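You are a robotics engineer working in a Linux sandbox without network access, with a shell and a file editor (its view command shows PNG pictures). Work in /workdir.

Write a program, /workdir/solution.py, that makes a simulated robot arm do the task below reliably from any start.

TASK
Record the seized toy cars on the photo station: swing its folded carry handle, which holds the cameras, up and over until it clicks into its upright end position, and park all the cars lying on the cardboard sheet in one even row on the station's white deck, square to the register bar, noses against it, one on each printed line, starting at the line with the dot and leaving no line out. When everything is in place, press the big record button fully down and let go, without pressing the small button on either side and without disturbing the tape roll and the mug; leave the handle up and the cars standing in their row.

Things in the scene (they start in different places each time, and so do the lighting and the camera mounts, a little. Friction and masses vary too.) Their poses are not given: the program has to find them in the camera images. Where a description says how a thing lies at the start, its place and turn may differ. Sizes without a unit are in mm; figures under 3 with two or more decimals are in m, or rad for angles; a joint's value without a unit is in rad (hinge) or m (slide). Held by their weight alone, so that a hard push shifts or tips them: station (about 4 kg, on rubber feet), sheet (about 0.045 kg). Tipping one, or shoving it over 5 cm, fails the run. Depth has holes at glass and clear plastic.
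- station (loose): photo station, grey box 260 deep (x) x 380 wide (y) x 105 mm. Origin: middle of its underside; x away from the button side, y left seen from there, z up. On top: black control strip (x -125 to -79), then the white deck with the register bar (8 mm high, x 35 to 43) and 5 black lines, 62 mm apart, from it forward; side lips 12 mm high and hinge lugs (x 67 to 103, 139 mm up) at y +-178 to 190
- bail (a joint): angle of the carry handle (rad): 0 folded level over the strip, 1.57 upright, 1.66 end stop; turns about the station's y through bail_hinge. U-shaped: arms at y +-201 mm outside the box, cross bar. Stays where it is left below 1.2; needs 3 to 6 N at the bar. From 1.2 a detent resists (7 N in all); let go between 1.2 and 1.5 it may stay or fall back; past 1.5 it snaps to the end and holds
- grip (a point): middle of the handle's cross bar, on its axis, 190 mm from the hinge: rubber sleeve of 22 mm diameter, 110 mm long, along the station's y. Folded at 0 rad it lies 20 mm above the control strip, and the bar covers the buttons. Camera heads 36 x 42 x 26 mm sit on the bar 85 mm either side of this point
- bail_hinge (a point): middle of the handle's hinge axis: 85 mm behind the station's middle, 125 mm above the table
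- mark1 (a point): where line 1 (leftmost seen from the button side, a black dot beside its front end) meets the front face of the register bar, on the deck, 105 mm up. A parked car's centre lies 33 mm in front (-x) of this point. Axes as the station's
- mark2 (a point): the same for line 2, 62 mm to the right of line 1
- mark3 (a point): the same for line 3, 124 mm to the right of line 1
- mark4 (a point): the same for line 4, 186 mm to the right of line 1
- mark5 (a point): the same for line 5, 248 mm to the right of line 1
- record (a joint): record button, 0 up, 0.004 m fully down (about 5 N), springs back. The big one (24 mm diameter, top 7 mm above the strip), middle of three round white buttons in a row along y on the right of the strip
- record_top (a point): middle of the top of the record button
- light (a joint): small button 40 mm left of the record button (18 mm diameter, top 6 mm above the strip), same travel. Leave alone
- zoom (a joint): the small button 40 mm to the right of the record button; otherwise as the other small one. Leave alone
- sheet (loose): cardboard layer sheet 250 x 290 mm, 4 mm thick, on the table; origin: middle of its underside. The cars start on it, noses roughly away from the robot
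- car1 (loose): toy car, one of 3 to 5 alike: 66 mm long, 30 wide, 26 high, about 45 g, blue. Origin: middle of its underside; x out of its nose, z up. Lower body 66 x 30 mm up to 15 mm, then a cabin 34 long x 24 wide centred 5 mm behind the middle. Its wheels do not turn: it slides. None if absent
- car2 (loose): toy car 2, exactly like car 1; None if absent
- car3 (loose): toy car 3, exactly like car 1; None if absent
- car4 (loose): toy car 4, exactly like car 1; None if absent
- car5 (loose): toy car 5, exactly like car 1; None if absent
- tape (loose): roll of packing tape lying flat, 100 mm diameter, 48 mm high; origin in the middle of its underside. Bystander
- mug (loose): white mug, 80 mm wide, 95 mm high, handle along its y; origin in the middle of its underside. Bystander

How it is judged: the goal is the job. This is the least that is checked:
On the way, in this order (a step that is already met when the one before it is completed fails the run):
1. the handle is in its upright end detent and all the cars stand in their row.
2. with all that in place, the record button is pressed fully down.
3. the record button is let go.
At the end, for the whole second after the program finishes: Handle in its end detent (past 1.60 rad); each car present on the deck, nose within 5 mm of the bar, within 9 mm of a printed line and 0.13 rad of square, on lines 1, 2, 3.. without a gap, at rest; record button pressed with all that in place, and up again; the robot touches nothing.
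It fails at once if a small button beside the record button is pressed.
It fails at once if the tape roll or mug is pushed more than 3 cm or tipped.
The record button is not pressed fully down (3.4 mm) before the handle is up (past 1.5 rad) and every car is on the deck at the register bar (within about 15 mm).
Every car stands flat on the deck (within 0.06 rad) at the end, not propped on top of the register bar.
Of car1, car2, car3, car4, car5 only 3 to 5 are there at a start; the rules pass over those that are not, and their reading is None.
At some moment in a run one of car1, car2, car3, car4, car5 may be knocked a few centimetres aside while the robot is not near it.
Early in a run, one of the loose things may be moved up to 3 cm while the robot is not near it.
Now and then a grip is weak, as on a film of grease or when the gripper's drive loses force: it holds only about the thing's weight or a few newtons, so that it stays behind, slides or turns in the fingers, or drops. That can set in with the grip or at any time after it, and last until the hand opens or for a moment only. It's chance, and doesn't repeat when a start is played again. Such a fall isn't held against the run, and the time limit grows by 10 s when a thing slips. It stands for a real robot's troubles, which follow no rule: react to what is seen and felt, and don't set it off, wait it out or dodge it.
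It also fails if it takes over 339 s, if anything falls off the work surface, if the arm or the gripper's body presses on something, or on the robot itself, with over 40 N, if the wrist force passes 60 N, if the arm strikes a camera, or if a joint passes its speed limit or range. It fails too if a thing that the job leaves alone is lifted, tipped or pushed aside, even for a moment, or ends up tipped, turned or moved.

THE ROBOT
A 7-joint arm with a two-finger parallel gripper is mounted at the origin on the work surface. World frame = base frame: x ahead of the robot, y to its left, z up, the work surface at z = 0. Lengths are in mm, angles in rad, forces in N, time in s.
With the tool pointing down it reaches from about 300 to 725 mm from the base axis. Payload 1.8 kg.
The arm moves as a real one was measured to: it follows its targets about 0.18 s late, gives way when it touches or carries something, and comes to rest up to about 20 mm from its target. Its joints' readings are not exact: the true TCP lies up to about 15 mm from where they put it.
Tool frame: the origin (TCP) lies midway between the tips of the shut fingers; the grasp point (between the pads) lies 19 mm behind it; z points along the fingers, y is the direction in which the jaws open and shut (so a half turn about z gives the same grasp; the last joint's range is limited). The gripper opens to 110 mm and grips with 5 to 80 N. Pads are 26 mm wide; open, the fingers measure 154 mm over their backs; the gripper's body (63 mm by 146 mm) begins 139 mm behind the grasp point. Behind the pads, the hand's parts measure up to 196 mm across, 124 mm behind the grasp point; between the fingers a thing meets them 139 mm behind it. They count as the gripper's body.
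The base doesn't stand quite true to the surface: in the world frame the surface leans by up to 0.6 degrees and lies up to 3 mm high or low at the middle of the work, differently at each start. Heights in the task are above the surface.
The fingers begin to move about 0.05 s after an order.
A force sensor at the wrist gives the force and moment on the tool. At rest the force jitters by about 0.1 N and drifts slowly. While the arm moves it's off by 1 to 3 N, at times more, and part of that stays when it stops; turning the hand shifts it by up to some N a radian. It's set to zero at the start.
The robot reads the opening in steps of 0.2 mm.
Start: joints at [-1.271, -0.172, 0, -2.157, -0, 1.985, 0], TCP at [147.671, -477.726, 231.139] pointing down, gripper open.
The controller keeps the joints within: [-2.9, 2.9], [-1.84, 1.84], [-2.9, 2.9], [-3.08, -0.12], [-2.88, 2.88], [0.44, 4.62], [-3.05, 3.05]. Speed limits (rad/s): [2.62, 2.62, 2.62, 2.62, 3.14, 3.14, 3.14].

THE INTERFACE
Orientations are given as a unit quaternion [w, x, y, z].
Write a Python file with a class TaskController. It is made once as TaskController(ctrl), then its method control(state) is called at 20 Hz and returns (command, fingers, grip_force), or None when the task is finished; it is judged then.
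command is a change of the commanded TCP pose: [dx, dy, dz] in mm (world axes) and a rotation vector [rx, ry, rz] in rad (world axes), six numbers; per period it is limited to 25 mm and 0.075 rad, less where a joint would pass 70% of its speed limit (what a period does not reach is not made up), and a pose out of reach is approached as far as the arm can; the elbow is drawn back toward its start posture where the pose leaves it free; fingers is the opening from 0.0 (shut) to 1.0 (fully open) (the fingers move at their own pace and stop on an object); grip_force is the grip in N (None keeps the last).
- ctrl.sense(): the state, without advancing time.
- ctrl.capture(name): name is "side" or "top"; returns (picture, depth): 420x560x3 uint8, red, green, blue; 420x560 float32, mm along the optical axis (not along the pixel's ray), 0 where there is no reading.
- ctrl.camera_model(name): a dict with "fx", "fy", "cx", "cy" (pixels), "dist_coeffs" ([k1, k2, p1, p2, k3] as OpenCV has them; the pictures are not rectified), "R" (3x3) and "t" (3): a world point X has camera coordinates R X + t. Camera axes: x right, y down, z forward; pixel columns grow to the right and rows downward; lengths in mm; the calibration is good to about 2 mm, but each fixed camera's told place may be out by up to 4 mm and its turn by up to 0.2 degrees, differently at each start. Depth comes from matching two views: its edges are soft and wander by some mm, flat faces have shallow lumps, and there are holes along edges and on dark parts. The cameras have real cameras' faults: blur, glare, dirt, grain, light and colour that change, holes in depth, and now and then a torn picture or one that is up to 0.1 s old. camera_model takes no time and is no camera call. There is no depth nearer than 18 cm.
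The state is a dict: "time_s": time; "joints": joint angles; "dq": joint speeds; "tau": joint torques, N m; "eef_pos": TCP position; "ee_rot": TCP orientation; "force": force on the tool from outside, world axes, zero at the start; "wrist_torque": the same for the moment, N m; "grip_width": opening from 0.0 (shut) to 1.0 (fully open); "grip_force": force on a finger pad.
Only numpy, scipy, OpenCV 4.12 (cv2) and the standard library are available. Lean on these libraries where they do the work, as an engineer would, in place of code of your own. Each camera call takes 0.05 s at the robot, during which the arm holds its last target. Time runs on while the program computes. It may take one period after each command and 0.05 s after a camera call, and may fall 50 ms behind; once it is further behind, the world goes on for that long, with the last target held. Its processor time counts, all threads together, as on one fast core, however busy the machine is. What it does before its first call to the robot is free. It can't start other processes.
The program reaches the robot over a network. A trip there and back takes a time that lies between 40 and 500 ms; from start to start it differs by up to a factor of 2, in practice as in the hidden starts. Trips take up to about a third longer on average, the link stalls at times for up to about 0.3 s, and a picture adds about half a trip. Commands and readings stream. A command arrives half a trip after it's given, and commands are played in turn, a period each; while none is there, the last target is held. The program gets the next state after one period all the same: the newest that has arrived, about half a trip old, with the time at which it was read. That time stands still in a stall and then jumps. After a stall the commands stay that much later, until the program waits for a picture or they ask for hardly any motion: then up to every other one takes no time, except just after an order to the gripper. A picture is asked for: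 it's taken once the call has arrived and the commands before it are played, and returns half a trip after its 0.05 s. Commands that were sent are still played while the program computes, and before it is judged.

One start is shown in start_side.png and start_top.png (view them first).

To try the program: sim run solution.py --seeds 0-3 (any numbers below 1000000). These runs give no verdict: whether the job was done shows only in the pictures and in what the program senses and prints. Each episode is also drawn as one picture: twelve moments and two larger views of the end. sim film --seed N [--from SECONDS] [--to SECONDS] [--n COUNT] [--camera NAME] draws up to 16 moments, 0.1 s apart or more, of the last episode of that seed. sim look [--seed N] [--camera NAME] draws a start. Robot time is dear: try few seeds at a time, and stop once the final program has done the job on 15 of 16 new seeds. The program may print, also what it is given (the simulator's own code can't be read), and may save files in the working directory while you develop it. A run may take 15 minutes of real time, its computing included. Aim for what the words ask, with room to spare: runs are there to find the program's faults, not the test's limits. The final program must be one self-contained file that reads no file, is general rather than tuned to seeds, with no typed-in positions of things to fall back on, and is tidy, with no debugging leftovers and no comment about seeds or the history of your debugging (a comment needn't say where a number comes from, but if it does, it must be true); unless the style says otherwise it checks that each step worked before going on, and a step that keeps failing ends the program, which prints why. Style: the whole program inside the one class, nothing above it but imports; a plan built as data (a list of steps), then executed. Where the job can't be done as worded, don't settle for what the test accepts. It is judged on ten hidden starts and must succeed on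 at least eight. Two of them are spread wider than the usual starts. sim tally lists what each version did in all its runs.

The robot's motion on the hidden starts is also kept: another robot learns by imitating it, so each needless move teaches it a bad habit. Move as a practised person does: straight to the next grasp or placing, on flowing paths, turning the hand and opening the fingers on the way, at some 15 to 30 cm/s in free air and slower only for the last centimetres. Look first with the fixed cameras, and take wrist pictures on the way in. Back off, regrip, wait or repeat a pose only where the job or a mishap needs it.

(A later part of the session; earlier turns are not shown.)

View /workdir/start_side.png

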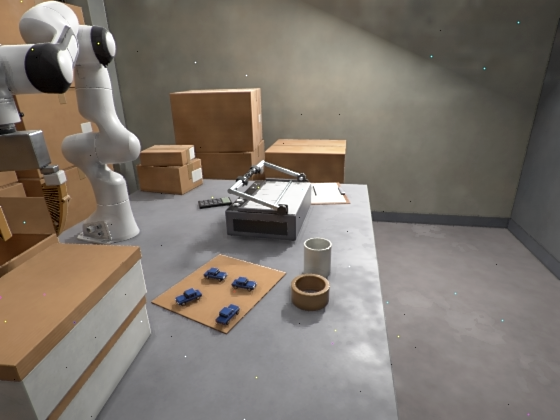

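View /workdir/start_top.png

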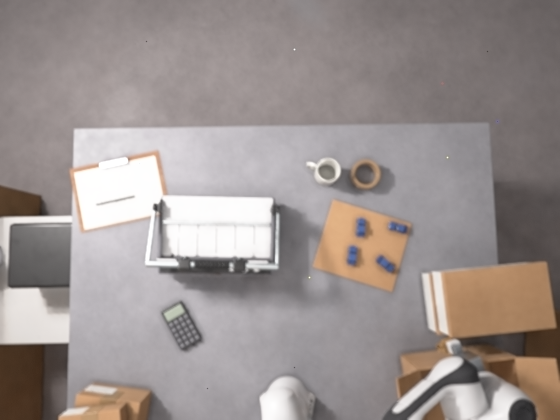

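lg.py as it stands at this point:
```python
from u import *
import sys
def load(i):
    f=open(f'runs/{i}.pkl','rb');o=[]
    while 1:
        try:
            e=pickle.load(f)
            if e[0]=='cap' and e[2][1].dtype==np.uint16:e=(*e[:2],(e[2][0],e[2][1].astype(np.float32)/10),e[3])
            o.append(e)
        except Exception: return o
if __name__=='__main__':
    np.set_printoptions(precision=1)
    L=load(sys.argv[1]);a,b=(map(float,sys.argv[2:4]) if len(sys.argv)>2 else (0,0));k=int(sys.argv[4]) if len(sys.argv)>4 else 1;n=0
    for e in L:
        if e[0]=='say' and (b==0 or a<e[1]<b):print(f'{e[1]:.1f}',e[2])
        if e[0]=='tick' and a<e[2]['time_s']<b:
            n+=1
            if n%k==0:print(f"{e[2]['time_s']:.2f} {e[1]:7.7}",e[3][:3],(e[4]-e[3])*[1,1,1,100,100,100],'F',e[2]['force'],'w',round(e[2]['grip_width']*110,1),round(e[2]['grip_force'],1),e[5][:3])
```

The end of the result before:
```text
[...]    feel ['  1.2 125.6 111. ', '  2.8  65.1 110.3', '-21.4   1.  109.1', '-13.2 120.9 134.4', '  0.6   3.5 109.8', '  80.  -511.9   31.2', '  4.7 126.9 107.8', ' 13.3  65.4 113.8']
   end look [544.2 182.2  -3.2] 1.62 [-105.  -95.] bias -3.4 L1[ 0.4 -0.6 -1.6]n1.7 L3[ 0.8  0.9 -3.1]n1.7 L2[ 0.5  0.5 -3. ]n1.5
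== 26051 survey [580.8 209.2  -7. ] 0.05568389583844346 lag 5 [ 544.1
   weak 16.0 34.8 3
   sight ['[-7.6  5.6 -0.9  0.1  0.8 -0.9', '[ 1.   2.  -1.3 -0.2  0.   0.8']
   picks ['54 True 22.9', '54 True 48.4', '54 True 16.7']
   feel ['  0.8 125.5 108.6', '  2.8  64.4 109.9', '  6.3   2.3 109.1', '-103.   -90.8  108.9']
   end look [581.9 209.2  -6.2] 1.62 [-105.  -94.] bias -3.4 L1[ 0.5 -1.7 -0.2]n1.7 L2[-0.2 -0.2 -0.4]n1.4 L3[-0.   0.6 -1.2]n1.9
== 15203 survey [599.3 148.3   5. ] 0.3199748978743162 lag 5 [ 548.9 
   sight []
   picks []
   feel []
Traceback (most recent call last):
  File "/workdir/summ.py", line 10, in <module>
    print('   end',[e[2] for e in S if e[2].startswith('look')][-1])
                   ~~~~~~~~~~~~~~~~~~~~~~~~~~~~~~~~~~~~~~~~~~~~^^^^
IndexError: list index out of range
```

```bash
cd /workdir; python3 lg.py 15203; python3 lg.py 43824 | cut -c1-250;  python3 lg.py 75178 | cut -c1-270
```

```bash
cd /workdir; python3 lg.py 69758 | cut -c1-280; python3 lg.py 35450 | cut -c1-200 | sed -n 8,20p
```

```text
2.9 survey [599.3 148.3   5. ] 0.3199748978743162 lag 5 [ 548.9 -330.8 -150.4]n1.9
0.6 survey [543.2 182.1  -3. ] 0.14822741745974838 lag 6 [ 666.9 -222.1  151.5]n2.5 [ 606.6 -381.1  351.1]n1.4 [ 555.7 -266.7  305.2]n1.7
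5.0 sight [-10.4   7.6  -1.6   0.5   0.7  -0.9] [ 4.  -0.2  3.8 -1.3 11.4 -4.8 -2.8 -5.9  2.2 -0.4] [543.2 182.1  -3. ]
7.0 closed 19.2 25.00156156718731 [-0.1 -0.2 -0.4  0.1  0.  -0.1] [ 0.4  0.3 -0.7]
11.1 look [543.2 182.1  -3. ] 1.61 None bias -2.5 [ 606.7 -380.6  351.1]n1.4 [ 499.  -316.7  141.4]n2.3 [ 555.6 -266.9  304.6]n1.6
11.1 pick [ 555.6 -266.9    8.5  -55.1    0.     0. ] (0, 0, 0) 54 True 17.1
14.8 sight [-0.6  2.6 -1.9 -0.2  1.1 -0.2] [  3.7   1.7   4.6  -1.8  15.3 -13.2  -3.   -3.7   2.1  -0.1] [543.2 182.1  -3. ]
16.5 look [544.  182.1  -3.5] 1.61 [-105.  -95.] bias -2.5 [ 555.6 -266.9  304.6]n1.6 [ 667.9 -222.8  150. ]n2.5 [ 606.7 -380.6  351.1]n1.4
16.5 closed 27.6 24.997260868549347 [-0.8  0.8 -0.6  0.  -0.   0.1] [-0.8  0.4  3.5]
21.1 feel [ 1. -0.  0.] True [  1.2 125.6 111. ] [-3.2 -0.5  0.9] 27.6
21.2 feel [ 0  0 -1] True [  1.1 125.5 110.2] [-3.4 -0.4  2.2] 27.6
21.8 look [543.7 182.3  -3. ] 1.61 [-105.  -94.] bias -2.5 L1[ 0.9 -0.2 -0.5]n1.6 [ 607.  -380.3  351.7]n1.4 [ 514.6 -251.   140. ]n2.4
21.8 pick [ 607.  -380.3    8.5   -8.3    0.     0. ] (0, 0, 0) 54 True 89.2
26.6 look [543.9 182.2  -3. ] 1.61 [-105.  -94.] bias -4.1 [ 607.  -380.3  351.7]n1.4 L1[ 1.9 -2.1 -0.4]n1.5 [ 667.6 -222.5  150.2]n2.2
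26.6 closed 27.6 24.99997615814209 [-1.2  1.1 -0.1  0.   0.   0.2] [-0.8  0.6  3. ]
31.5 feel [ 1. -0.  0.] True [  2.8  65.1 110.3] [-5.2 -0.5  2.4] 27.6
31.5 feel [ 0  0 -1] True [  2.8  65.1 110.3] [-5.2 -0.5  2.4] 27.6
32.0 look [543.9 182.2  -3. ] 1.61 [-105.  -94.] bias -4.1 L2[-0. -0.  0.]n1.4 [ 667.3 -222.   151.6]n2.2 [ 514.5 -250.5  138.4]n2.3
32.0 pick [ 667.3 -222.     8.5  -28.3    0.     0. ] (3.141592653589793, 0, 0) 54 True 19.7
36.2 look [544.  182.2  -3.2] 1.61 [-105.  -95.] bias -3.9 [ 667.3 -222.   151.6]n2.2 L2[ 0.2  0.4 -1.9]n1.6 L1[ 1.3 -2.   0.2]n1.3
36.2 closed 27.6 25.000868663191795 [-1.7  0.8  0.1 -0.   0.   0.1] [-0.9  0.6  3.1]
36.6 pick [ 667.3 -222.     8.5 -117.8    0.     0. ] (1.5707963267948966, 0, 0) 88 False 32.5
39.9 look [544.1 182.1  -3.5] 1.61 [-105.  -95.] bias -3.9 [ 667.3 -222.   151.6]n2.2 L2[ 0.7  0.4 -2.5]n1.6 L1[ 0.2 -2.1 -1. ]n1.5
39.9 closed 63.5 25.000404752790928 [-1.5  0.6 -0.5  0.1 -0.  -0.3] [-0.5  0.2  2.3]
45.1 feel [ 0  0 -1] True [-21.4   1.  109.1] [-1.  -0.5  2.3] 63.5
45.7 look [544.1 182.1  -3.5] 1.61 [-105.  -95.] bias -3.9 L3[-24.  -0.   0.]n2.2 [ 513.7 -250.2  140.4]n1.9 L2[ 0.7  0.4 -2.5]n1.6
45.7 pick [522.1 182.8 109.5  -2.    0.    0. ] (0, 0, 0) 54 True 7.6
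49.0 look [544.1 182.1  -3.5] 1.61 [-105.  -95.] bias -3.9 L3[-24.  -0.   0.]n2.2 [ 513.9 -250.5  140. ]n2.2 L2[ 0.7  0.4 -2.5]n1.6
49.0 closed 27.6 24.988245740532875 [ 0.3  1.9 -0.7 -0.7 -0.2  0.6] [-0.4  0.1  0.4]
50.5 feel [ 1. -0.  0.] True [-13.2 120.9 134.4] [-6.6 -3.3 24.3] 27.6
50.5 feel [ 0  0 -1] True [-13.2 120.9 134.4] [-6.6 -3.3 24.3] 27.6
50.9 look [544.  182.2  -3.2] 1.61 [-105.  -95.] bias -3.9 L1[ 0.4 -0.2 -0.2]n2.2 [ 514.5 -250.6  140.9]n2.3 L2[ 0.9  0.2 -2.8]n1.6
50.9 pick [ 514.5 -250.6    8.5  -38.9    0.     0. ] (3.141592653589793, 0, 0) 54 True 15.5
55.2 look [543.9 182.3  -3.2] 1.61 [-105.  -95.] bias -3.7 [ 514.5 -250.6  140.9]n2.3 L2[ 0.1  1.5 -0.4]n1.7 L1[  0.9   0.5 -12.7]n1.9
55.2 closed 27.6 24.99957762658596 [-0.7  0.1 -0.5  0.1 -0.3 -0.1] [-0.9  0.6  3.8]
60.6 feel [ 1. -0.  0.] True [  0.6   3.5 109.8] [-4.2 -0.   2.2] 26.9
60.6 feel [ 0  0 -1] True [  0.6   3.5 109.8] [-4.2 -0.   2.2] 26.9
61.1 look [543.9 182.3  -3.2] 1.61 [-105.  -95.] bias -3.7 L3[0. 0. 0.]n2.3 L2[ 0.1  1.5 -0.4]n1.7 L1[  0.9   0.5 -12.7]n1.9
61.1 pick [550.9 306.6 109.5 170.    0.    0. ] (3.141592653589793, 0, 0) 46 True 9.1
66.7 look [544.  182.2  -3.2] 1.62 [-105.  -95.] bias -3.5 L2[  14.7   16.5 -156.7]n0.5TUMBLED L2[-13.6  15.8 157.7]n0.2TUMBLED L1[ 0.4  7.1 -9.3]n1.7
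67.1 look [544.  182.3  -3.2] 1.62 [-105.  -95.] bias -3.5 L2[  14.5   15.  -151.4]n0.2TUMBLED L2[-13.9  15.3 159.7]n0.2TUMBLED L3[ 1.1  0.8 -1.5]n1.9
67.4 look [544.1 182.2  -3.2] 1.62 [-105.  -95.] bias -3.5 L2[  14.2   15.7 -149.2]n0.3TUMBLED L2[-13.8  15.4 160.3]n0.2TUMBLED L3[ 1.3  0.5 -1.3]n1.9
67.4 pick [536.6 260.  113.6  -0.  -17.1   0. ] (-1.5707963267948966, np.float64(-0.3), 0) 88 False 5.3
71.2 look [544.1 182.2  -3.2] 1.62 [-105.  -95.] bias -3.5 L2[-13.8  15.4 160.3]n0.2TUMBLED L2[  14.2   15.7 -149.2]n0.3TUMBLED L3[ 1.3  0.5 -1.3]n1.9
71.2 closed 54.0 25.015177961904556 [ 0.9  0.5  2.8 -0.3 -0.5  0.1] [-3.1 -1.1  6. ]
74.4 look [544.2 182.2  -3.2] 1.62 [-105.  -95.] bias -3.5 L2[  14.2   13.4 -153.3]n0.0TUMBLED L2[-13.9  12.  159.8]n0.3TUMBLED L3[ 0.7  1.  -1. ]n1.8
74.4 pick [562.8 257.  109.5   0.3   0.    0. ] (1.5707963267948966, np.float64(0.0), 0) 78 False 4.0
77.3 look [544.2 182.2  -3.2] 1.62 [-105.  -95.] bias -3.5 L2[  14.2   13.4 -153.3]n0.0TUMBLED L2[-13.9  12.  159.8]n0.3TUMBLED L3[ 0.7  1.  -1. ]n1.8
77.3 closed 57.0 24.954173807054758 [-0.7 -0.3 -2.1 -0.  -0.1 -0.2] [-0.4  0.2  1. ]
82.6 feel [ 0  0 -1] True [  87.  -468.7   27.9] [-0.7  0.6  5.5] 57.2
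83.1 look [544.2 182.2  -3.2] 1.62 [-105.  -95.] bias -3.5 [ 609.8 -289.9  -74.5]n0.0TUMBLED L3[1.7 0.2 0.4]n1.8 L1[  0.5  16.4 -11.5]n1.5
86.3 look [544.1 182.2  -3.2] 1.62 [-105.  -95.] bias -3.5 [ 598.5 -284.1   17. ]n1.6 [ 605.1 -309.1   19. ]n1.4 L3[ 1.3  0.4 -1.6]n1.8
86.3 pick [ 598.5 -284.1    8.5  -72.6    0.     0. ] (-1.5707963267948966, 0, 0) 88 False 7.5
89.7 look [544.1 182.3  -3.2] 1.62 [-105.  -95.] bias -3.5 [ 598.5 -284.1   17. ]n1.6 L1[ 0.6 16.  -8.4]n1.3 L3[0.7 0.5 1.6]n1.7
89.7 closed 63.0 24.943903653183952 [-1.7 -0.4 -2.1 -0.1 -0.5 -0.5] [-0.6  0.8  1.8]
91.6 feel [ 0  0 -1] True [  80.  -511.9   31.2] [-4.2  1.2 18.4] 63.0
92.1 look [544.1 182.2  -3.2] 1.62 [-105.  -95.] bias -3.5 [ 609.8 -329.9    0. ]n1.6 L1[-0.  16.2 -8.5]n1.5 L3[1.  0.5 1.4]n1.7
92.1 pick [550.6 322.3 109.5  -6.7   0.    0. ] (0, 0, 0) 40 True 7.8
96.8 look [544.  182.3  -3.2] 1.62 [-105.  -95.] bias -3.5 L1[ 0.  16.1 -8.5]n1.5 [ 614.4 -312.8    9.7]n1.3 L3[ 1.8  0.7 -1.6]n1.7
96.8 closed 27.4 24.986323826014996 [ 0.5 -0.6 -2.1 -0.  -0.4 -0. ] [-1.1 -0.1  2.9]
99.2 feel [ 1. -0.  0.] True [  4.7 126.9 107.8] [-4.1  0.1  1.4] 27.4
99.2 feel [ 0  0 -1] True [  4.7 126.9 107.8] [-4.1  0.1  1.4] 27.4
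99.7 look [543.8 182.4  -3. ] 1.62 [-105.  -95.] bias -3.5 L1[ 0.5 -0.1 -0.2]n1.5 L3[2.  0.1 1.5]n1.6 [ 613.7 -312.4    9.1]n1.4
99.7 pick [ 613.7 -312.4    8.5    9.     0.     0. ] (0, 0, 0) 54 True 67.5
107.3 look [543.9 182.3  -3. ] 1.62 [-105.  -94.] bias -3.6 L3[ 1.8  0.3 -1.9]n1.6 L1[ 1.  -0.3 -1.8]n1.6 [ 613.9 -312.2   10. ]n1.4
107.3 pick [ 625.7 -310.1    8.5   10.     0.     0. ] (0, 0, 12) 40 True 4.4
111.1 look [544.  182.2  -3.2] 1.62 [-105.  -95.] bias -3.6 [ 613.9 -312.2   10. ]n1.4 L1[ 0.  -0.4  0.4]n1.6 L3[ 1.   0.7 -2.1]n1.7
111.1 closed 26.4 24.99903291463852 [-2.1  1.8  1.8 -0.5  0.2 -0.3] [-0.7  1.4  3.2]
115.8 feel [ 1. -0.  0.] True [ 13.3  65.4 113.8] [-4.6  0.3  2.8] 26.1
115.8 feel [ 0  0 -1] True [ 13.3  65.4 113.8] [-4.6  0.3  2.8] 26.1
116.3 look [544.  182.2  -3.2] 1.62 [-105.  -95.] bias -3.6 L2[-0. -0.  0.]n1.4 L1[ 0.  -0.4  0.4]n1.6 L3[ 1.   0.7 -2.1]n1.7
118.7 look [544.3 182.2  -3. ] 1.61 [-105.  -95.] bias -3.4 L1[ 0.7 -0.4 -2.6]n1.6 L3[ 1.3  0.2 -3.3]n1.7 L2[ 0.2  0.6 -2.9]n1.5
120.9 feel [ 0  0 -1] True [-103.8  -90.8  106.3] [-2.4  0.2  7.9] 6.0
123.0 look [544.2 182.2  -3.2] 1.62 [-105.  -95.] bias -3.4 L1[ 0.4 -0.6 -1.6]n1.7 L3[ 0.8  0.9 -3.1]n1.7 L2[ 0.5  0.5 -3. ]n1.5
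0.6 survey [511.9 237.9   6. ] 0.09161543470046019 lag 5 [ 622.3 -265.8   15.9]n1.6 [567.1 -89.6  63.1]n1.6 [ 522.5 -176.5   82.6]n1.3 [ 487.9 -284.7  135.8]n1.0
5.1 sight [ 2.8  8.  -0.2  0.3  1.   0.6] [ 2.2  0.5  2.1  1.2  8.7  8.3 -3.2  1.7  2.8 -1.2] [511.9 237.9   6. ]
7.1 closed 19.2 25.015957318246365 [ 4.8 -0.1 -0.2  0.1  0.1  1.2] [ 0.1  3.4 -2.3]
11.1 look [511.9 237.9   6. ] 1.59 None bias -2.5 [ 622.7 -265.4   13.8]n1.6 [ 487.9 -284.9  136.5]n1.3 [567.1 -88.8  64.6]n1.7 [ 522.3 -177.9   82.4]n1.6
11.1 pick [ 622.7 -265.4    8.5   13.7    0.     0. ] (0, 0, 0) 54 True 70.5
15.0 sight [-1.3 10.  -2.3 -0.1  1.8  2.6] [  3.3   2.    5.   -6.2  18.5 -13.1  -4.1   9.    3.4   2.6] [511.9 237.9   6. ]
16.8 look [507.4 238.3   9. ] 1.59 [-103.  -92.] bias -2.5 [ 622.7 -265.4   13.8]n1.6 [567.4 -89.   63.8]n1.7 [ 487.9 -284.9  136.5]n1.3 [ 522.3 -177.9   82.4]n1.6
16.8 closed 27.6 24.99657154083252 [-1.1  1.1 -0.3 -0.  -0.1  0.2] [-1.1  0.1  2.8]
21.8 feel [1.  0.1 0. ] True [  6.5 125.3 109.8] [-3.1 -0.3  1.2] 27.6
21.8 feel [ 0  0 -1] True [  6.5 125.3 109.8] [-3.1 -0.3  1.2] 27.6
22.2 look [512.4 238.    5. ] 1.59 [-104.  -96.] bias -2.5 L1[-9.9  0.5  4. ]n1.6 [ 488.  -284.8  137.8]n1.3 [ 522.2 -178.4   82.5]n1.6 [567.  -89.5  63.9]n1.6
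22.2 pick [498.3 362.  109.5   5.1   0.    0. ] (0, 0, 0) 54 True 16.1
24.2 look [512.5 237.8   4.5] 1.59 [-104.  -97.] bias -2.5 L1[-10.6   0.6   4.5]n1.6 [ 488.2 -284.7  134.6]n1.3 [567.2 -89.   63.1]n1.7 [ 522.3 -177.1   81.8]n1.7
24.2 closed 27.6 24.997635930776596 [-0.5 -1.  -0.5 -0.  -0.3 -0. ] [-0.4 -0.1  0.8]
27.7 look [507.2 238.4   8.5] 1.61 [-103.  -93.] bias -2.5 [ 488.5 -285.1  137.4]n1.3 [ 522.4 -177.3   82.4]n1.7 L1[ 6.5 -2.  -5.9]n1.9 [567.1 -88.9  64.4]n1.6
27.7 pick [505.3 360.7 109.5   1.5   0.    0. ] (0, 0, 0) 54 True 12.5
30.6 look [511.2 238.1   6. ] 1.61 [-104.  -96.] bias -2.5 L1[-0.6 -1.3 -3.4]n1.9 [ 488.3 -284.5  136.7]n1.3 [567.3 -88.9  62.3]n1.6 [ 522.5 -177.3   82.4]n1.7
30.6 closed 26.9 24.9996280297637 [-0.8 -0.6 -0.3  0.1 -0.1 -0. ] [-0.2 -0.2  0.5]
33.0 feel [1.  0.1 0. ] True [  1.6 126.1 109.3] [-4.4 -0.8  1.8] 26.9
33.0 feel [ 0  0 -1] True [  1.6 126.1 109.3] [-4.4 -0.8  1.8] 26.9
33.5 look [511.6 238.2   5.8] 1.61 [-104.  -96.] bias -2.5 L1[-0.7 -0.1  0.2]n1.9 [ 488.  -284.2  136.8]n1.3 [ 522.5 -177.4   83.2]n1.7 [566.9 -89.8  63.8]n1.7
33.5 pick [566.9 -89.8   8.5  63.4   0.    0. ] (0, 0, 0) 54 True 18.2
37.5 look [507.9 238.2   7.8] 1.61 [-102.  -94.] bias -2.7 [566.9 -89.8  63.8]n1.7 L1[ 5.4 -0.3 -1.5]n2.0 [ 488.  -284.   137.2]n1.2 [ 522.5 -177.4   83.2]n1.7
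37.5 closed 26.6 25.001099444925785 [-2.   1.2 -0.6 -0.  -0.3  0.3] [-1.2  0.4  3.6]
41.7 feel [1.  0.1 0. ] True [  5.   64.6 109.5] [-3.8 -0.1  1.4] 26.6
41.7 feel [ 0  0 -1] True [  5.   64.6 109.5] [-3.8 -0.1  1.4] 26.6
42.1 look [507.9 238.2   7.8] 1.61 [-102.  -94.] bias -2.7 L2[-0. -0.  0.]n1.7 [ 488.8 -284.4  135.7]n1.3 [ 522.1 -177.7   81.7]n1.7 L1[ 5.4 -0.3 -1.5]n2.0
42.1 pick [505.6 362.2 109.5   3.6   0.    0. ] (0, 0, 0) 54 True 6.6
45.3 look [511.1 238.2   5.8] 1.61 [-104.  -96.] bias -2.7 L1[-0.4  0.1  0.5]n2.0 [ 488.7 -284.9  136.2]n1.2 [ 522.3 -177.9   82.4]n1.7 L2[-4.5  0.2  2. ]n1.7
45.6 closed 0.5 0.0 [-1.5 -1.9 -3.9 -0.1  0.1 -0.3] [-0.1  0.2 -0.2]
48.8 look [507.6 237.7   6.3] 1.6 [-101.  -95.] bias -5.0 L1[-39.1  35.9   1.1]n1.4 [ 488.6 -284.9  136.3]n1.3 L2[ 4.  -5.2  4.4]n1.8 [ 522.3 -177.5   82.3]n1.7
48.8 pick [460.6 395.  109.5  93.7   0.    0. ] (1.5707963267948966, 0, 0) 88 False 4.4
51.8 look [508.5 237.8   6.5] 1.6 [-102.  -95.] bias -5.0 L1[-39.6  35.9   0.9]n1.4 [ 487.9 -284.9  136.2]n1.3 L2[ 3.5 -5.4  1.3]n2.0 [ 522.4 -177.4   83.5]n1.7
51.8 closed 63.0 24.999454077333212 [-0.6 -0.7 -2.7 -0.  -0.2  0.3] [-0.5 -0.1  0.3]
54.0 feel [ 0  0 -1] True [-23.8 124.3 106.5] [-1.1  0.   3.4] 63.0
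54.5 look [508.6 238.1   6.8] 1.6 [-102.  -95.] bias -5.0 L1[-23.8  -0.2  -0.2]n1.4 [ 487.8 -284.7  136.8]n1.3 [ 522.3 -177.3   83.3]n1.8 L2[ 5.5 -5.1 -1.4]n1.7
54.5 pick [478.5 360.2 109.5   3.7   0.    0. ] (0, 0, 0) 54 True 11.2
57.7 look [511.3 237.9   5.3] 1.6 [-103.  -96.] bias -5.0 L1[-28.3  -0.2   1.2]n1.4 [ 487.9 -284.7  135.8]n1.3 [ 522.2 -177.2   83. ]n1.8 L2[ 2.  -4.6  0.1]n1.7
57.7 closed 27.1 24.99918982386589 [ 0.6  0.2 -2.1 -0.  -0.5 -0.4] [-0.3 -0.   0.1]
61.2 look [506.8 238.1   8.3] 1.61 [-102.  -93.] bias -5.0 [ 488.  -284.7  135.5]n1.3 L1[-16.4   1.6  -1.7]n1.8 L2[ 5.5 -5.9  1. ]n1.8 [ 522.4 -177.5   83.8]n1.8
61.2 pick [482.1 362.1 109.5   3.8   0.    0. ] (0, 0, 0) 54 True 13.9
64.0 look [513.1 237.1   3.3] 1.61 [-103.  -97.] bias -5.0 L1[-29.    1.9   3.3]n1.8 [ 488.3 -284.7  136.2]n1.3 L2[-1.7 -4.3  7.7]n1.8 [ 522.2 -178.    82. ]n1.8
64.0 closed 27.1 25.000211969017982 [-0.3 -0.2 -1.6  0.1 -0.3 -0.3] [-0.4  0.   0.2]
65.9 feel [1. 0. 0.] True [ -4.7 127.6 110.1] [-3.2 -0.6  0.1] 27.1
66.2 feel [ 0  0 -1] True [ -4.8 127.7 107.9] [-3.7 -0.6  5.1] 27.1
66.7 look [512.1 237.7   4.8] 1.61 [-104.  -96.] bias -5.0 L1[ 2.9 -0.6 -1.5]n1.8 [ 488.4 -284.9  136.2]n1.3 [ 522.5 -177.9   82.5]n1.8 L2[ 0.2 -4.9  6.2]n1.8
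66.7 pick [ 522.5 -177.9    8.5   82.     0.     0. ] (0, 0, 0) 54 True 13.7
70.8 look [507.4 238.5   8.8] 1.61 [-103.  -93.] bias -5.2 [ 522.5 -177.9   82.5]n1.8 L2[ 5.  -6.4  0.9]n1.9 L1[ 5.6 -0.5 -3.5]n1.8 [ 488.4 -284.9  136.2]n1.3
70.8 closed 26.9 25.002836622297764 [-1.8  1.4 -1.6 -0.  -0.3  0.3] [-1.3  0.6  3.7]
75.0 feel [1.  0.1 0. ] True [  6.1   5.7 108.5] [-4.6 -0.1  1.7] 26.9
75.0 feel [ 0  0 -1] True [  6.1   5.7 108.5] [-4.6 -0.1  1.7] 26.9
75.5 look [507.4 238.5   8.8] 1.61 [-103.  -93.] bias -5.2 L3[-0. -0.  0.]n1.8 [ 488.6 -284.7  136.8]n1.3 L2[ 5.  -6.4  0.9]n1.9 L1[ 5.6 -0.5 -3.5]n1.8
75.5 pick [504.2 362.1 109.5   3.    0.    0. ] (0, 0, 0) 54 True 12.0
77.9 look [511.  238.6   5.8] 1.61 [-103.  -96.] bias -3.3 L1[-1.7 -0.3 -0.5]n1.8 L3[-0.1  4.7 -1.8]n1.8 [ 487.7 -284.3  137.4]n1.4 L2[-0.2 -6.1  3.9]n1.9
77.9 closed 26.9 24.999629147350788 [ 0.1 -0.4 -0.9  0.2 -0.3 -0. ] [-0.7 -0.1  1.2]
80.2 feel [1.  0.1 0. ] True [  0.8 126.7 109. ] [-4.6 -0.5  0.5] 26.9
80.3 feel [ 0  0 -1] True [  0.8 126.7 109. ] [-4.7 -0.3  1.1] 26.9
80.8 look [512.  238.2   5.3] 1.61 [-104.  -96.] bias -3.3 L1[-1.6  0.4  0.5]n1.8 L3[-0.7  4.7 -0.2]n1.8 [ 488.1 -284.5  135.4]n1.4 L2[-1.5 -5.7  4.4]n1.9
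80.8 pick [ 488.1 -284.5    8.5   45.1    0.     0. ] (-1.5707963267948966, 0, 0) 88 False 31.7
85.3 look [507.1 238.2   8.3] 1.61 [-102.  -93.] bias -3.4 [ 488.1 -284.5  135.4]n1.4 L3[ 4.2  4.2 -5.2]n1.8 L2[ 5.1 -6.  -1.7]n2.0 L1[ 6.6 -0.2  1.4]n1.9
85.3 closed 62.7 25.00081032514572 [-1.2  1.6 -1.2 -0.1 -0.2  0.3] [-1.4  0.9  3.1]
89.5 feel [ 0  0 -1] True [  46.9 -446.5    7.8] [-1.   0.4  2.2] 62.7
90.1 look [507.6 238.1   8.3] 1.61 [-103.  -93.] bias -3.4 [ 589.9 -204.1    0. ]n1.4 L3[ 3.3  4.4 -2.8]n1.9 L1[ 5.3 -0.1 -2.4]n2.0 L2[ 5.6 -6.   0.9]n2.0
90.1 pick [504.6 362.2 109.5   3.4   0.    0. ] (0, 0, 0) 54 True 12.2
94.5 look [512.  238.    5.3] 1.61 [-104.  -96.] bias -3.4 L1[-2.8  0.4  0.6]n2.0 L3[-1.7  5.   1. ]n1.9 [ 588.9 -207.1    0.3]n1.2 L2[-0.5 -5.5  3.9]n2.0
94.5 closed 26.9 25.003397315740585 [ 0.7 -0.3 -1.4 -0.2 -0.5  0. ] [-1.3 -0.5  3.3]
96.7 feel [1.  0.1 0. ] True [  0.4 126.8 108.7] [-3.5 -0.   0.1] 26.9
96.7 feel [ 0  0 -1] True [  0.4 126.8 108.4] [-4.3 -0.7  2.3] 26.9
97.2 look [511.9 238.    5.3] 1.61 [-104.  -96.] bias -3.4 L1[ 0.1 -0.   0. ]n2.0 L3[-1.   5.5 -3.9]n1.9 [ 588.7 -206.9  359.4]n1.3 L2[-0.4 -5.5  3.9]n2.0
97.2 pick [ 588.7 -206.9    8.5   -0.6    0.     0. ] (0, 0, 0) 54 True 52.2
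101.5 look [507.3 238.5   9.3] 1.61 [-103.  -92.] bias -3.8 [ 588.7 -206.9  359.4]n1.3 L3[ 4.  4. -4.]n2.0 L1[ 7.6 -1.  -2.3]n2.0 L2[ 6.2 -6.5  1.2]n2.0
101.5 closed 26.9 24.995965138077736 [-1.   1.3 -1.4 -0.1 -0.1  0.3] [-1.7  0.7  3. ]
105.2 feel [1.  0.1 0. ] True [  1.9 -57.4 109.5] [-3.9  0.2  0.4] 26.9
105.3 feel [ 0  0 -1] True [  1.8 -57.4 108.2] [-3.8 -0.2  3.4] 26.9
105.8 look [507.3 238.5   9.3] 1.61 [-103.  -92.] bias -3.8 L4[ 0. -0.  0.]n1.3 L1[ 6.9 -0.7 -1.9]n2.0 L3[ 4.  4. -4.]n2.0 L2[ 6.2 -6.5  1.2]n2.0
```

```text
0.6 survey [522.7 249.3 -14. ] 0.09241899976066273 lag 6 [ 561.2 -175.7  127. ]n1.3 [ 504.  -293.5  297.6]n1.3 [ 461.  -104.9  125. ]n1.6 [ 410.  -174.4   37.5]n1.9 [ 406.2 -270.9  251.7]n1.3
5.3 sight [-15.5   4.   -5.5  -1.    0.8  -3. ] [  2.    2.    1.9  -4.1  28.4 -13.4  -1.3  -5.   -0.6  -1.7] [522.7 249.3 -14. ]
7.3 closed 19.2 24.9666304558923 [-0.5 -0.1 -0.5  0.1 -0.  -0.2] [-0.1 -0.6  0.4]
11.4 look [522.7 249.3 -14. ] 1.66 None bias -2.5 [ 460.3 -103.6  124. ]n1.5 [ 409.4 -174.7   34.5]n1.9 [ 504.  -292.3  296.4]n1.3 [ 406.5 -270.9  251.5]n1.3 [ 561.3 -175.9  127.6]n1.4
11.4 pick [ 504.  -292.3    8.5  -63.3    0.     0. ] (0, 0, 0) 54 True 46.8
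15.3 sight [-0.9  2.   1.4  0.9  0.1 -0.4] [  2.9  -1.    2.1  -7.9  22.6 -15.2  -5.   -3.9   0.6  -0.2] [522.7 249.3 -14. ]
17.0 look [522.5 250.2 -11. ] 1.66 [-105.  -94.] bias -2.5 [ 504.  -292.3  296.4]n1.3 [ 460.1 -103.3  122.4]n1.5 [ 560.1 -176.1  126.3]n1.4 [ 409.4 -174.7   34.5]n1.9 [ 406.5 -270.9  251.5]n1.3
17.0 closed 27.6 24.941189400851727 [-0.9  1.3 -0.7 -0.   0.1  0.1] [-0.4  0.6  2.8]
22.1 feel [ 1.  -0.1  0. ] True [  2.1 125.7 109.8] [-4.4 -0.1  2.2] 27.6
22.1 feel [ 0  0 -1] True [  2.1 125.7 109.8] [-4.4 -0.1  2.2] 27.6
22.5 look [522.4 250.5 -10.2] 1.66 [-106.  -93.] bias -2.5 L1[ 1.  -0.3 -0.7]n1.3 [ 409.2 -173.9   35.5]n1.8 [ 460.3 -103.7  123.7]n1.5 [ 406.3 -270.3  251.7]n1.4 [ 560.8 -175.8  127. ]n1.4
22.5 pick [ 409.2 -173.9    8.5   35.3    0.     0. ] (0, 0, 0) 54 True 19.3
26.8 look [520.3 246.3 -10.2] 1.66 [-103.  -89.] bias -2.5 [ 409.2 -173.9   35.5]n1.8 [ 460.6 -104.1  121.9]n1.5 [ 561.3 -176.1  127.1]n1.4 [ 406.3 -270.3  251.7]n1.4
26.8 closed 27.6 24.999522864818573 [-1.2  0.6 -0.8 -0.2 -0.1  0.4] [-0.3  0.3  2.2]
31.3 feel [ 1.  -0.1  0. ] True [  6.   63.4 110.5] [-3.9 -0.2  1.9] 27.6
31.3 feel [ 0  0 -1] True [  6.   63.4 110.5] [-3.9 -0.2  1.9] 27.6
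31.8 look [520.3 246.3 -10.2] 1.66 [-103.  -89.] bias -2.5 L2[0. 0. 0.]n1.8 [ 460.2 -104.   124.5]n1.5 [ 406.2 -270.6  252. ]n1.3 [ 560.8 -175.9  126.8]n1.4
34.5 look [522.5 250.2 -11.2] 1.64 [-104.  -94.] bias -4.3 [ 460.4 -103.9  124.5]n1.5 [ 406.5 -270.9  251.5]n1.4 [ 561.1 -175.9  127.4]n1.4 L2[-0.4 -2.3 -4. ]n2.0 L1[-8.6  1.5 -5.8]n0.0TUMBLED
34.8 look [519.3 242.6 -10.2] 1.64 [-102.  -85.] bias -4.3 [ 460.3 -103.7  123.7]n1.5 [ 406.2 -270.9  251.7]n1.3 [ 561.2 -175.7  127. ]n1.4
34.8 pick [ 460.3 -103.7    8.5  123.1    0.     0. ] (0, 0, 0) 54 True 70.0
38.1 look [519.5 250.5 -11.2] 1.64 [-101.  -94.] bias -4.3 [ 460.3 -103.7  123.7]n1.5 [ 560.8 -175.9  126.8]n1.5 [ 406.5 -270.3  251. ]n1.3 L2[ 4.4 -2.2 -1.5]n1.7 L1[ 4.3  2.1 -0.6]n1.9
38.1 closed 27.6 24.99497026205063 [-2.  -0.1 -2.3 -0.  -0.4  0.3] [-1.2  0.2  4. ]
38.4 pick [540.  375.  109.5  -6.7   0.    0. ] (0, 0, 0) 54 True 10.8
42.5 look [523.6 250.5  -9.7] 1.64 [-107.  -93.] bias -4.3 L1[ 2.2  1.5 -2.1]n1.9 [ 459.5 -103.6  122.8]n1.5 [ 406.4 -270.8  251.8]n1.4 [ 561.1 -175.7  128. ]n1.4 L2[ 1.2 -2.8 -3. ]n1.7
42.5 closed 27.6 25.000486224889755 [ 0.3 -1.3 -0.1  0.1 -0.7 -0.2] [-0.5 -0.4  3. ]
45.0 feel [ 1.  -0.1  0. ] True [  5.1 127.6 110.3] [-4.7 -0.3  2.1] 27.6
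45.0 feel [ 0  0 -1] True [  5.1 127.6 110.3] [-4.7 -0.3  2.1] 27.6
45.5 look [520.  251.2  -8.7] 1.64 [-104.  -92.] bias -4.3 L1[ 4.9 -0.4 -1. ]n1.9 [ 406.2 -270.4  251.5]n1.3 [ 561.2 -175.7  127. ]n1.5 [ 459.3 -103.5  122.6]n1.4 L2[ 5.5 -3.2 -4. ]n1.7
45.5 pick [537.7 373.8 109.5  -5.6   0.    0. ] (0, 0, 0) 54 True 9.1
47.5 look [523.4 250.6  -9.7] 1.64 [-107.  -93.] bias -4.3 L1[ 0.2 -0.   0. ]n1.9 [ 459.9 -104.   123.6]n1.4 [ 406.2 -270.8  251.5]n1.4 [ 561.2 -175.7  127. ]n1.4 L2[ 1.5 -2.8 -3. ]n1.7
47.5 closed 27.6 24.99919094145298 [-0.6 -0.4 -0.5  0.4 -0.1  0.2] [-0.3 -0.1  0.7]
49.9 feel [ 1.  -0.1  0. ] True [  2.3 127.7 109.4] [-3.   0.1  0.3] 27.6
49.9 feel [ 0  0 -1] True [  2.3 127.7 109.3] [-3.6 -0.   1.6] 27.6
50.4 look [523.3 250.7  -9.7] 1.64 [-107.  -93.] bias -4.3 L1[ 0.1 -0.1  0. ]n1.9 [ 459.7 -103.9  123.4]n1.4 [ 406.4 -270.5  251.2]n1.4 [ 561.1 -175.9  127.4]n1.4 L2[ 1.6 -2.9 -3. ]n1.7
50.4 pick [ 406.4 -270.5    8.5 -108.3    0.     0. ] (0, 0, 0) 54 True 19.9
55.0 look [520.6 250.4 -11.2] 1.64 [-102.  -94.] bias -2.5 [ 406.4 -270.5  251.2]n1.4 [ 460.2 -104.4  121.2]n1.5 [ 560.2 -176.2  126.5]n1.5 L2[ 2.6 -2.1 -1.7]n1.9 L1[ 2.1  4.1 -2.6]n1.9
55.0 closed 27.6 24.999995604157448 [-1.2  0.5 -1.1 -0.3 -0.1 -0.2] [-1.2  0.5  4.9]
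59.5 feel [ 1.  -0.1  0. ] True [  3.7   1.7 109.7] [-4.3  0.1  2.2] 27.6
59.5 feel [ 0  0 -1] True [  3.7   1.7 109.7] [-4.3  0.1  2.2] 27.6
59.9 look [520.6 250.4 -11.2] 1.64 [-102.  -94.] bias -2.5 L3[-0. -0.  0.]n1.4 [ 460.2 -104.6  123.3]n1.5 [ 561.1 -175.9  127.4]n1.5 L2[ 2.6 -2.1 -1.7]n1.9 L1[ 2.1  4.1 -2.6]n1.9
59.9 pick [ 460.2 -104.6    8.5  122.6    0.     0. ] (0, 0, 0) 54 True 69.2
63.8 look [521.1 249.8 -10.7] 1.64 [-103.  -93.] bias -1.7 [ 460.2 -104.6  123.3]n1.5 [ 561.2 -175.7  127. ]n1.5 L3[ 1.7  1.9 -3.4]n1.6
63.8 closed 27.6 24.989629313349724 [-1.8  0.5 -1.3 -0.2 -0.5  0.1] [-0.9  0.4  3. ]
67.9 feel [ 1.  -0.1  0. ] True [  2.8 -60.4 109. ] [-4.   0.5  2.2] 27.6
67.9 feel [ 0  0 -1] True [  2.8 -60.4 109. ] [-4.   0.5  2.2] 27.6
68.3 look [521.1 249.8 -10.7] 1.64 [-103.  -93.] bias -1.7 L4[-0. -0.  0.]n1.5 [ 561.3 -175.9  127.6]n1.5 L3[ 1.7  1.9 -3.4]n1.6
70.9 look [520.8 250.1 -11.2] 1.65 [-103.  -94.] bias -1.0 L4[ 4.5  1.8 -2.2]n1.5 [ 560.8 -175.9  126.8]n1.5 L3[ 2.8  2.5 -1.2]n1.7 L2[ 3.4 -2.  -3.1]n1.9 L1[ 2.5  4.4 -4.3]n1.9
70.9 pick [520.5 189.6 109.5  -7.7   0.    0. ] (0, 0, 0) 54 True 7.4
73.6 look [520.8 250.1 -11.2] 1.65 [-103.  -94.] bias -1.0 L4[ 4.5  1.8 -2.2]n1.5 [ 561.1 -175.9  127.4]n1.5 L3[ 2.8  2.5 -1.2]n1.7 L2[ 3.4 -2.  -3.1]n1.9
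73.6 closed 27.6 24.99090626835823 [-0.6  0.2 -0.6  0.2 -0.2  0. ] [-0.6 -0.2  0.9]
76.9 look [520.7 250.3 -11.2] 1.65 [-103.  -94.] bias -1.0 L4[ 3.2  2.6 -3. ]n1.5 [ 560.8 -175.9  126.8]n1.5 L3[ 2.7  2.4 -2. ]n1.7 L2[ 3.4 -2.2 -1.9]n2.0 L1[ 2.5  4.2 -4.3]n1.9
76.9 pick [ 560.8 -175.9    8.5  126.1    0.     0. ] (0, 0, 0) 54 True 15.9
80.4 look [521.2 249.9 -10.7] 1.65 [-103.  -93.] bias -1.0 [ 560.8 -175.9  126.8]n1.5 L4[ 1.5  2.  -3.6]n1.5 L3[ 1.2  1.7 -4. ]n1.7 L2[-13.4  -3.   -7.1]n0.0TUMBLED
80.4 closed 26.9 24.99186046421528 [-1.9  1.5 -1.8 -0.1 -0.5  0.2] [-0.5  0.6  1.6]
84.5 feel [ 1.  -0.1  0. ] True [   5.3 -122.2  107.3] [-3.1  0.5  0.9] 26.9
84.6 feel [ 0  0 -1] True [   5.4 -122.2  107.4] [-4.5  0.6  1.2] 26.9
85.1 look [521.2 249.9 -10.7] 1.65 [-103.  -93.] bias -1.0 L5[0. 0. 0.]n1.5 L4[ 1.5  2.  -3.6]n1.5 L3[ 1.2  1.7 -4. ]n1.7
87.5 look [517.5 246.9 -10.7] 1.66 [-99. -90.] bias 0.8 L5[5.7 4.4 0.4]n1.4 L4[ 5.6  5.  -1.4]n1.5 L3[ 5.7  5.  -0.4]n1.6
87.8 look [520.4 249.9 -11.7] 1.65 [-102.  -94.] bias 0.8 L5[ 4.6  2.1 -2.5]n1.4 L4[ 3.7  2.7 -2.3]n1.5 L3[ 2.8  2.8 -1. ]n1.6 L2[ 3.4 -2.  -1.8]n2.0 L1[ 2.1  4.5 -2.9]n1.9
87.8 pick [512.7 128.1 109.5  -8.1   0.    0. ] (0, 0, 0) 54 True 7.4
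90.5 look [520.4 249.9 -11.7] 1.65 [-102.  -94.] bias 0.8 L5[ 4.6  2.1 -2.5]n1.4 L4[ 3.7  2.7 -2.3]n1.5 L3[ 2.8  2.8 -1. ]n1.6
90.5 closed 26.6 24.962470047175884 [-0.2  0.4 -1.1  0.  -0.2  0. ] [-0.7 -0.1  0.6]
93.1 feel [ 1.  -0.1  0. ] True [   6.7 -124.8  108.5] [-4.6  1.6  1.8] 26.6
93.1 feel [ 0  0 -1] True [   6.7 -124.8  108.5] [-4.6  1.6  1.8] 26.6
93.6 look [520.4 249.9 -11.7] 1.65 [-102.  -94.] bias 0.8 L5[0. 0. 0.]n1.4 L4[ 3.7  2.7 -2.3]n1.5 L3[ 2.8  2.8 -1. ]n1.6
96.0 look [517.6 246.8 -10.7] 1.66 [-99. -90.] bias 1.5 L5[ 6.3  1.7 -2.4]n1.4 L4[ 5.6  5.2 -1.8]n1.5 L3[ 5.5  5.1 -1.1]n1.6
96.3 look [520.3 250.  -11.7] 1.65 [-102.  -94.] bias 1.5 L5[ 5.  -1.1 -2.8]n1.4 L4[ 4.1  2.7 -2.6]n1.5 L3[ 2.6  2.8 -3.6]n1.6 L2[ 3.3 -2.2 -2.5]n1.9 L1[ 2.3  4.4 -3.1]n2.0
96.3 pick [512.7 124.9 109.5  -8.3   0.    0. ] (0, 0, 0) 54 True 10.4
99.0 look [520.3 250.  -11.7] 1.65 [-102.  -94.] bias 1.5 L5[ 5.  -1.1 -2.8]n1.4 L2[ 3.9 -2.5 -1.3]n1.8 L1[ 3.9  4.3 -1.9]n1.8 L4[ 4.1  2.7 -2.6]n1.5 L3[ 2.6  2.8 -3.6]n1.6
99.0 closed 26.6 24.974932707846165 [-0.5  1.  -1.1  0.1 -0.1  0. ] [-0.9  0.1  1.6]
101.6 feel [ 1.  -0.1  0. ] True [   6.8 -125.7  108.6] [-4.1  1.3  1.8] 26.6
101.6 feel [ 0  0 -1] True [   6.8 -125.7  108.6] [-4.1  1.3  1.8] 26.6
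102.0 look [520.3 250.  -11.7] 1.65 [-102.  -94.] bias 1.5 L5[-0.  0.  0.]n1.4 L2[ 3.3 -2.  -0.9]n1.9 L1[ 2.3  4.6 -2.3]n1.9 L4[ 4.1  2.7 -2.6]n1.5 L3[ 2.6  2.8 -3.6]n1.6
104.1 look [517.6 244.5 -10.2] 1.66 [-102.  -94.] bias 2.8 L5[ 4.6  3.4 -1.2]n1.4 L4[ 5.   7.5 -2.3]n1.4 L3[ 5.4  7.2 -0.7]n1.5
104.5 look [522.3 248.7 -11.2] 1.64 [-102.  -94.] bias 2.8 L5[ 1.6 -0.9 -0.9]n1.5 L4[ 0.5  3.5 -3.8]n1.5 L3[-0.3  3.3 -4.1]n1.6 L2[-3.3 -1.7 -4.6]n1.7
106.3 look [517.3 246.5 -10.7] 1.66 [-99. -89.] bias 2.8 L5[ 5.7  1.3 -1.1]n1.4 L4[ 5.7  5.4 -2.5]n1.5 L3[ 5.6  5.1 -0.1]n1.5
106.6 look [521.1 247.7 -10.7] 1.65 [-103.  -91.] bias 2.8 L5[ 2.1 -0.  -2.5]n1.5 L4[ 1.7  3.9 -3.2]n1.5 L3[ 0.9  3.7 -4. ]n1.6
109.5 look [516.6 244.9 -10.2] 1.66 [-99. -87.] bias 2.8 L5[ 5.7  3.1 -1.2]n1.4 L4[ 6.4  6.9 -2.1]n1.4 L3[6.6 6.8 0.1]n1.5
109.8 look [519.9 250.3 -11.2] 1.65 [-102.  -94.] bias 2.8 L5[ 4.8 -1.8  0.1]n1.4 L4[ 4.4  2.7 -3.4]n1.4 L3[ 3.4  2.5 -1.6]n1.5 L2[ 4.3 -2.2 -2.1]n1.8 L1[ 3.6  4.2 -3.8]n1.8
109.8 pick [532.8 308.9 109.5  -7.6   0.    0. ] (0, 0, 0) 46 True 6.2
113.9 look [519.9 250.3 -11.2] 1.65 [-102.  -94.] bias 2.8 L2[ 4.3 -2.2 -2.1]n1.8 L5[ 4.  -2.2 -2.5]n1.6 L4[ 5.5  2.  -6.3]n1.4 L3[ 3.4  2.5 -1.6]n1.5 L1[ 3.6  4.2 -3.8]n1.8
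113.9 closed 26.6 24.98837359249592 [-0.2 -0.5 -0.9 -0.  -0.3 -0.1] [-0.7 -0.5  3.2]
116.5 feel [ 1.  -0.1  0. ] True [  6.5  58.6 109.1] [-4.  -0.3  2.3] 26.6
116.5 feel [ 0  0 -1] True [  6.5  58.6 109.1] [-4.  -0.3  2.3] 26.6
117.0 look [519.9 250.3 -11.2] 1.65 [-102.  -94.] bias 2.8 L2[-0.  0.  0.]n1.8 L5[ 4.1 -2.3 -3.7]n1.7 L4[ 4.6  1.8 -4.8]n1.2 L3[ 3.4  2.5 -1.6]n1.5 L1[ 3.6  4.2 -3.8]n1.8
117.0 pick [519.7 189.7 109.5  -9.1   0.    0. ] (0, 0, 0) 54 True 7.2
119.4 look [519.9 250.3 -11.2] 1.65 [-102.  -94.] bias 2.8 L4[ 4.6  1.8 -4.8]n1.2 L2[-0.  0.  0.]n1.8 L5[ 4.1 -2.3 -3.7]n1.7 L3[ 3.4  2.5 -1.6]n1.5
119.4 closed 26.6 24.96898803859949 [ 0.7  0.4 -1.5 -0.  -0.1 -0.1] [-0.1  0.1  0.5]
122.1 feel [ 1.  -0.1  0. ] True [  8.6 -64.5 108. ] [-4.5  0.5  2.7] 26.6
122.1 feel [ 0  0 -1] True [  8.6 -64.5 108. ] [-4.5  0.5  2.7] 26.6
122.5 look [519.9 250.3 -11.2] 1.65 [-102.  -94.] bias 2.8 L4[0. 0. 0.]n1.2 L2[-0.  0.  0.]n1.8 L5[ 4.1 -2.3 -3.7]n1.7 L3[ 3.4  2.5 -1.6]n1.5
125.1 look [517.4 247.1 -10.7] 1.66 [-99. -90.] bias 2.7 L5[6.1 1.1 0.2]n1.6 L4[7.3 0.9 0.1]n1.1 L3[6.3 5.  0.9]n1.5 L2[12.8 -1.1 -0.7]n0.9
125.4 look [521.8 248.8 -10.7] 1.64 [-104.  -92.] bias 2.7 L5[ 1.  -0.7 -4.3]n1.6 L4[ 1.1 -1.5 -3.2]n1.2 L3[ 0.4  3.  -5. ]n1.6 L2[-13.   -3.6 -27.6]n0.0TUMBLED
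128.1 look [517.2 247.3 -10.7] 1.66 [-99. -90.] bias 2.7 L5[ 5.9  0.9 -1. ]n1.5 L4[6.9 0.4 0.2]n1.2 L3[6.2 4.7 0.9]n1.5
128.4 look [522.2 248.8 -11.2] 1.64 [-104.  -93.] bias 2.7 L5[ 1.3 -0.5 -3. ]n1.6 L4[ 1.5 -0.9 -0.8]n1.3 L3[ 0.2  3.4 -3.1]n1.6 L2[-3.  -3.5 -6.1]n1.8
131.2 look [522.3 248.6 -11.2] 1.64 [-104.  -93.] bias 2.7 L5[ 1.3 -0.4 -3. ]n1.6 L4[ 1.5 -0.8 -0.8]n1.4 L3[ 0.3  3.6 -2.5]n1.6 L2[-2.8 -3.4 -5.1]n1.9
131.5 look [517.8 247.3 -11.2] 1.66 [-99. -91.] bias 2.7 L5[6.4 1.1 0.4]n1.6 L4[7.2 0.7 0.8]n1.3 L3[5.9 4.8 1.4]n1.6 L2[ 6.3 -1.2 -0.4]n1.8
132.8 look [522.  248.7 -10.7] 1.65 [-104.  -92.] bias 2.7 L5[ 0.9 -0.6 -3.5]n1.6 L4[ 1.3 -1.  -2. ]n1.4 L3[ 0.3  3.1 -4.4]n1.6 L2[-7.3 -3.4 -5.4]n0.0TUMBLED
133.1 look [518.3 247.  -10.7] 1.66 [-100.  -90.] bias 2.7 L5[ 4.6  0.9 -1.8]n1.6 L4[ 5.1  0.2 -1.2]n1.4 L3[ 15.4   4.8 305.5]n0.0TUMBLED
136.0 look [521.9 248.9 -10.7] 1.65 [-104.  -92.] bias 2.7 L5[ 1.  -0.7 -3.5]n1.6 L4[ 1.5 -1.1 -1.5]n1.4 L3[ 0.4  2.9 -4.4]n1.7 L2[ -7.2  -3.4 309.2]n0.0TUMBLED
136.3 look [518.1 250.6 -10.7] 1.66 [-100.  -93.] bias 2.7 L5[ 5.8 -2.1 -1.3]n1.5 L4[ 7.  -2.4  0.8]n1.3 L3[ 5.9  2.1 -0.7]n1.6 L2[ 7.1 -4.1 -1.2]n1.6
139.2 look [521.2 250.2 -11.2] 1.65 [-103.  -94.] bias 2.7 L5[ 3.  -1.8 -0.8]n1.6 L4[ 3.4 -2.   0.6]n1.3 L3[ 2.3  2.7 -3.2]n1.7 L2[ 3.2 -3.9 -1.1]n1.8 L1[ 1.7  4.4 -3.2]n2.1
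141.0 look [520.8 249.  -10.2] 1.65 [-103.  -94.] bias 2.7 L5[ 1.7 -1.4 -2.3]n1.5 L4[ 1.8 -2.  -3.3]n1.3 L3[ 1.4  2.6 -4.7]n1.7
141.3 look [521.1 249.7 -10.5] 1.65 [-103.  -94.] bias 2.7 L5[ 2.1 -1.1 -2.6]n1.5 L4[ 3.  -1.5 -0.1]n1.4 L3[ 2.2  3.  -2.6]n1.7 L2[ 3.7 -3.3 -1.8]n2.0 L1[ 3.1  4.8 -5.8]n2.1
143.7 feel [ 0  0 -1] True [-104.1  -96.9  103.2] [-2.2 -0.8  8.6] 6.0
145.8 look [517.3 246.9 -11. ] 1.66 [-103.  -94.] bias 2.7 L5[6.3 1.3 0.1]n1.5 L4[7.3 1.  1. ]n1.3 L3[6.  5.4 0.5]n1.6 L2[  19.4   -0.7 -313.4]n0.0TUMBLED
146.1 look [522.  248.6 -11. ] 1.64 [-103.  -94.] bias 2.7 L5[ 1.2 -0.4 -3.3]n1.5 L4[ 1.  -1.2 -2.3]n1.3 L3[ 0.1  3.1 -4.7]n1.7 L2[-10.2  -3.3 -10. ]n0.0TUMBLED
15.1 closed 27.6 25.000087916851044 [-0.4  0.1 -0.6  0.  -0.1 -0. ] [-0.2 -0.1  0.4]
19.0 feel [ 1.  -0.1  0. ] True [ -2.5 125.9 110.3] [-3.8 -0.2  1.3] 27.6
19.0 feel [ 0  0 -1] True [ -2.5 125.9 110.3] [-3.8 -0.2  1.3] 27.6
19.4 look [614.1 108.5  -6. ] 1.64 None bias -2.5 L1[-0. -0.  0.]n1.6 [ 428.6 -318.7 -176.2]n1.3 [ 454.3 -251.1 -161.3]n1.3 [ 558.7 -348.4  300.1]n1.1 [ 581.2 -221.2  178.8]n1.2
19.4 pick [ 558.7 -348.4    8.5  -59.6    0.     0. ] (0, 0, 0) 54 True 61.5
23.7 look [614.1 108.7  -6. ] 1.64 [-105.  -95.] bias -5.7 [ 558.7 -348.4  300.1]n1.1 L1[-1.  -4.1  1.5]n1.7 [ 428.6 -318.7 -176.2]n1.3 [ 454.3 -251.1 -161.3]n1.3 [ 581.2 -221.2  178.8]n1.2
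23.7 closed 27.6 24.975658804178238 [-0.8  0.9 -0.1 -0.   0.1  0. ] [-0.6  0.2  2.4]
27.8 feel [ 1.  -0.1  0. ] True [ -5.9  68.2 115.2] [-3.8 -0.3  1.9] 26.9
27.8 feel [ 0  0 -1] True [ -5.9  68.2 115.2] [-3.8 -0.3  1.9] 26.9
28.2 look [614.1 108.7  -6. ] 1.64 [-105.  -95.] bias -5.7 L2[0. 0. 0.]n1.1 [ 428.1 -318.7 -176.2]n1.3 [ 454.3 -251.1 -161.3]n1.3 [ 581.2 -221.2  178.8]n1.2 L1[-1.  -4.1  1.5]n1.7
28.2 pick [ 454.3 -251.1    8.5 -160.5    0.     0. ] (0, 0, 0) 54 True 11.4
32.3 look [614.1 108.7  -6. ] 1.64 [-105.  -95.] bias -4.7 [ 454.3 -251.1 -161.3]n1.3 L2[-0.5  2.1 -0.3]n1.4 L1[-2. -4.  3.]n1.7 [ 580.1 -221.8  179.6]n1.2 [ 428.1 -318.7 -176.2]n1.3
32.3 closed 27.1 24.99741492792964 [-1.4  0.4 -0.7 -0.2 -0.4 -0.2] [ 0.4 -0.2  1.7]
```

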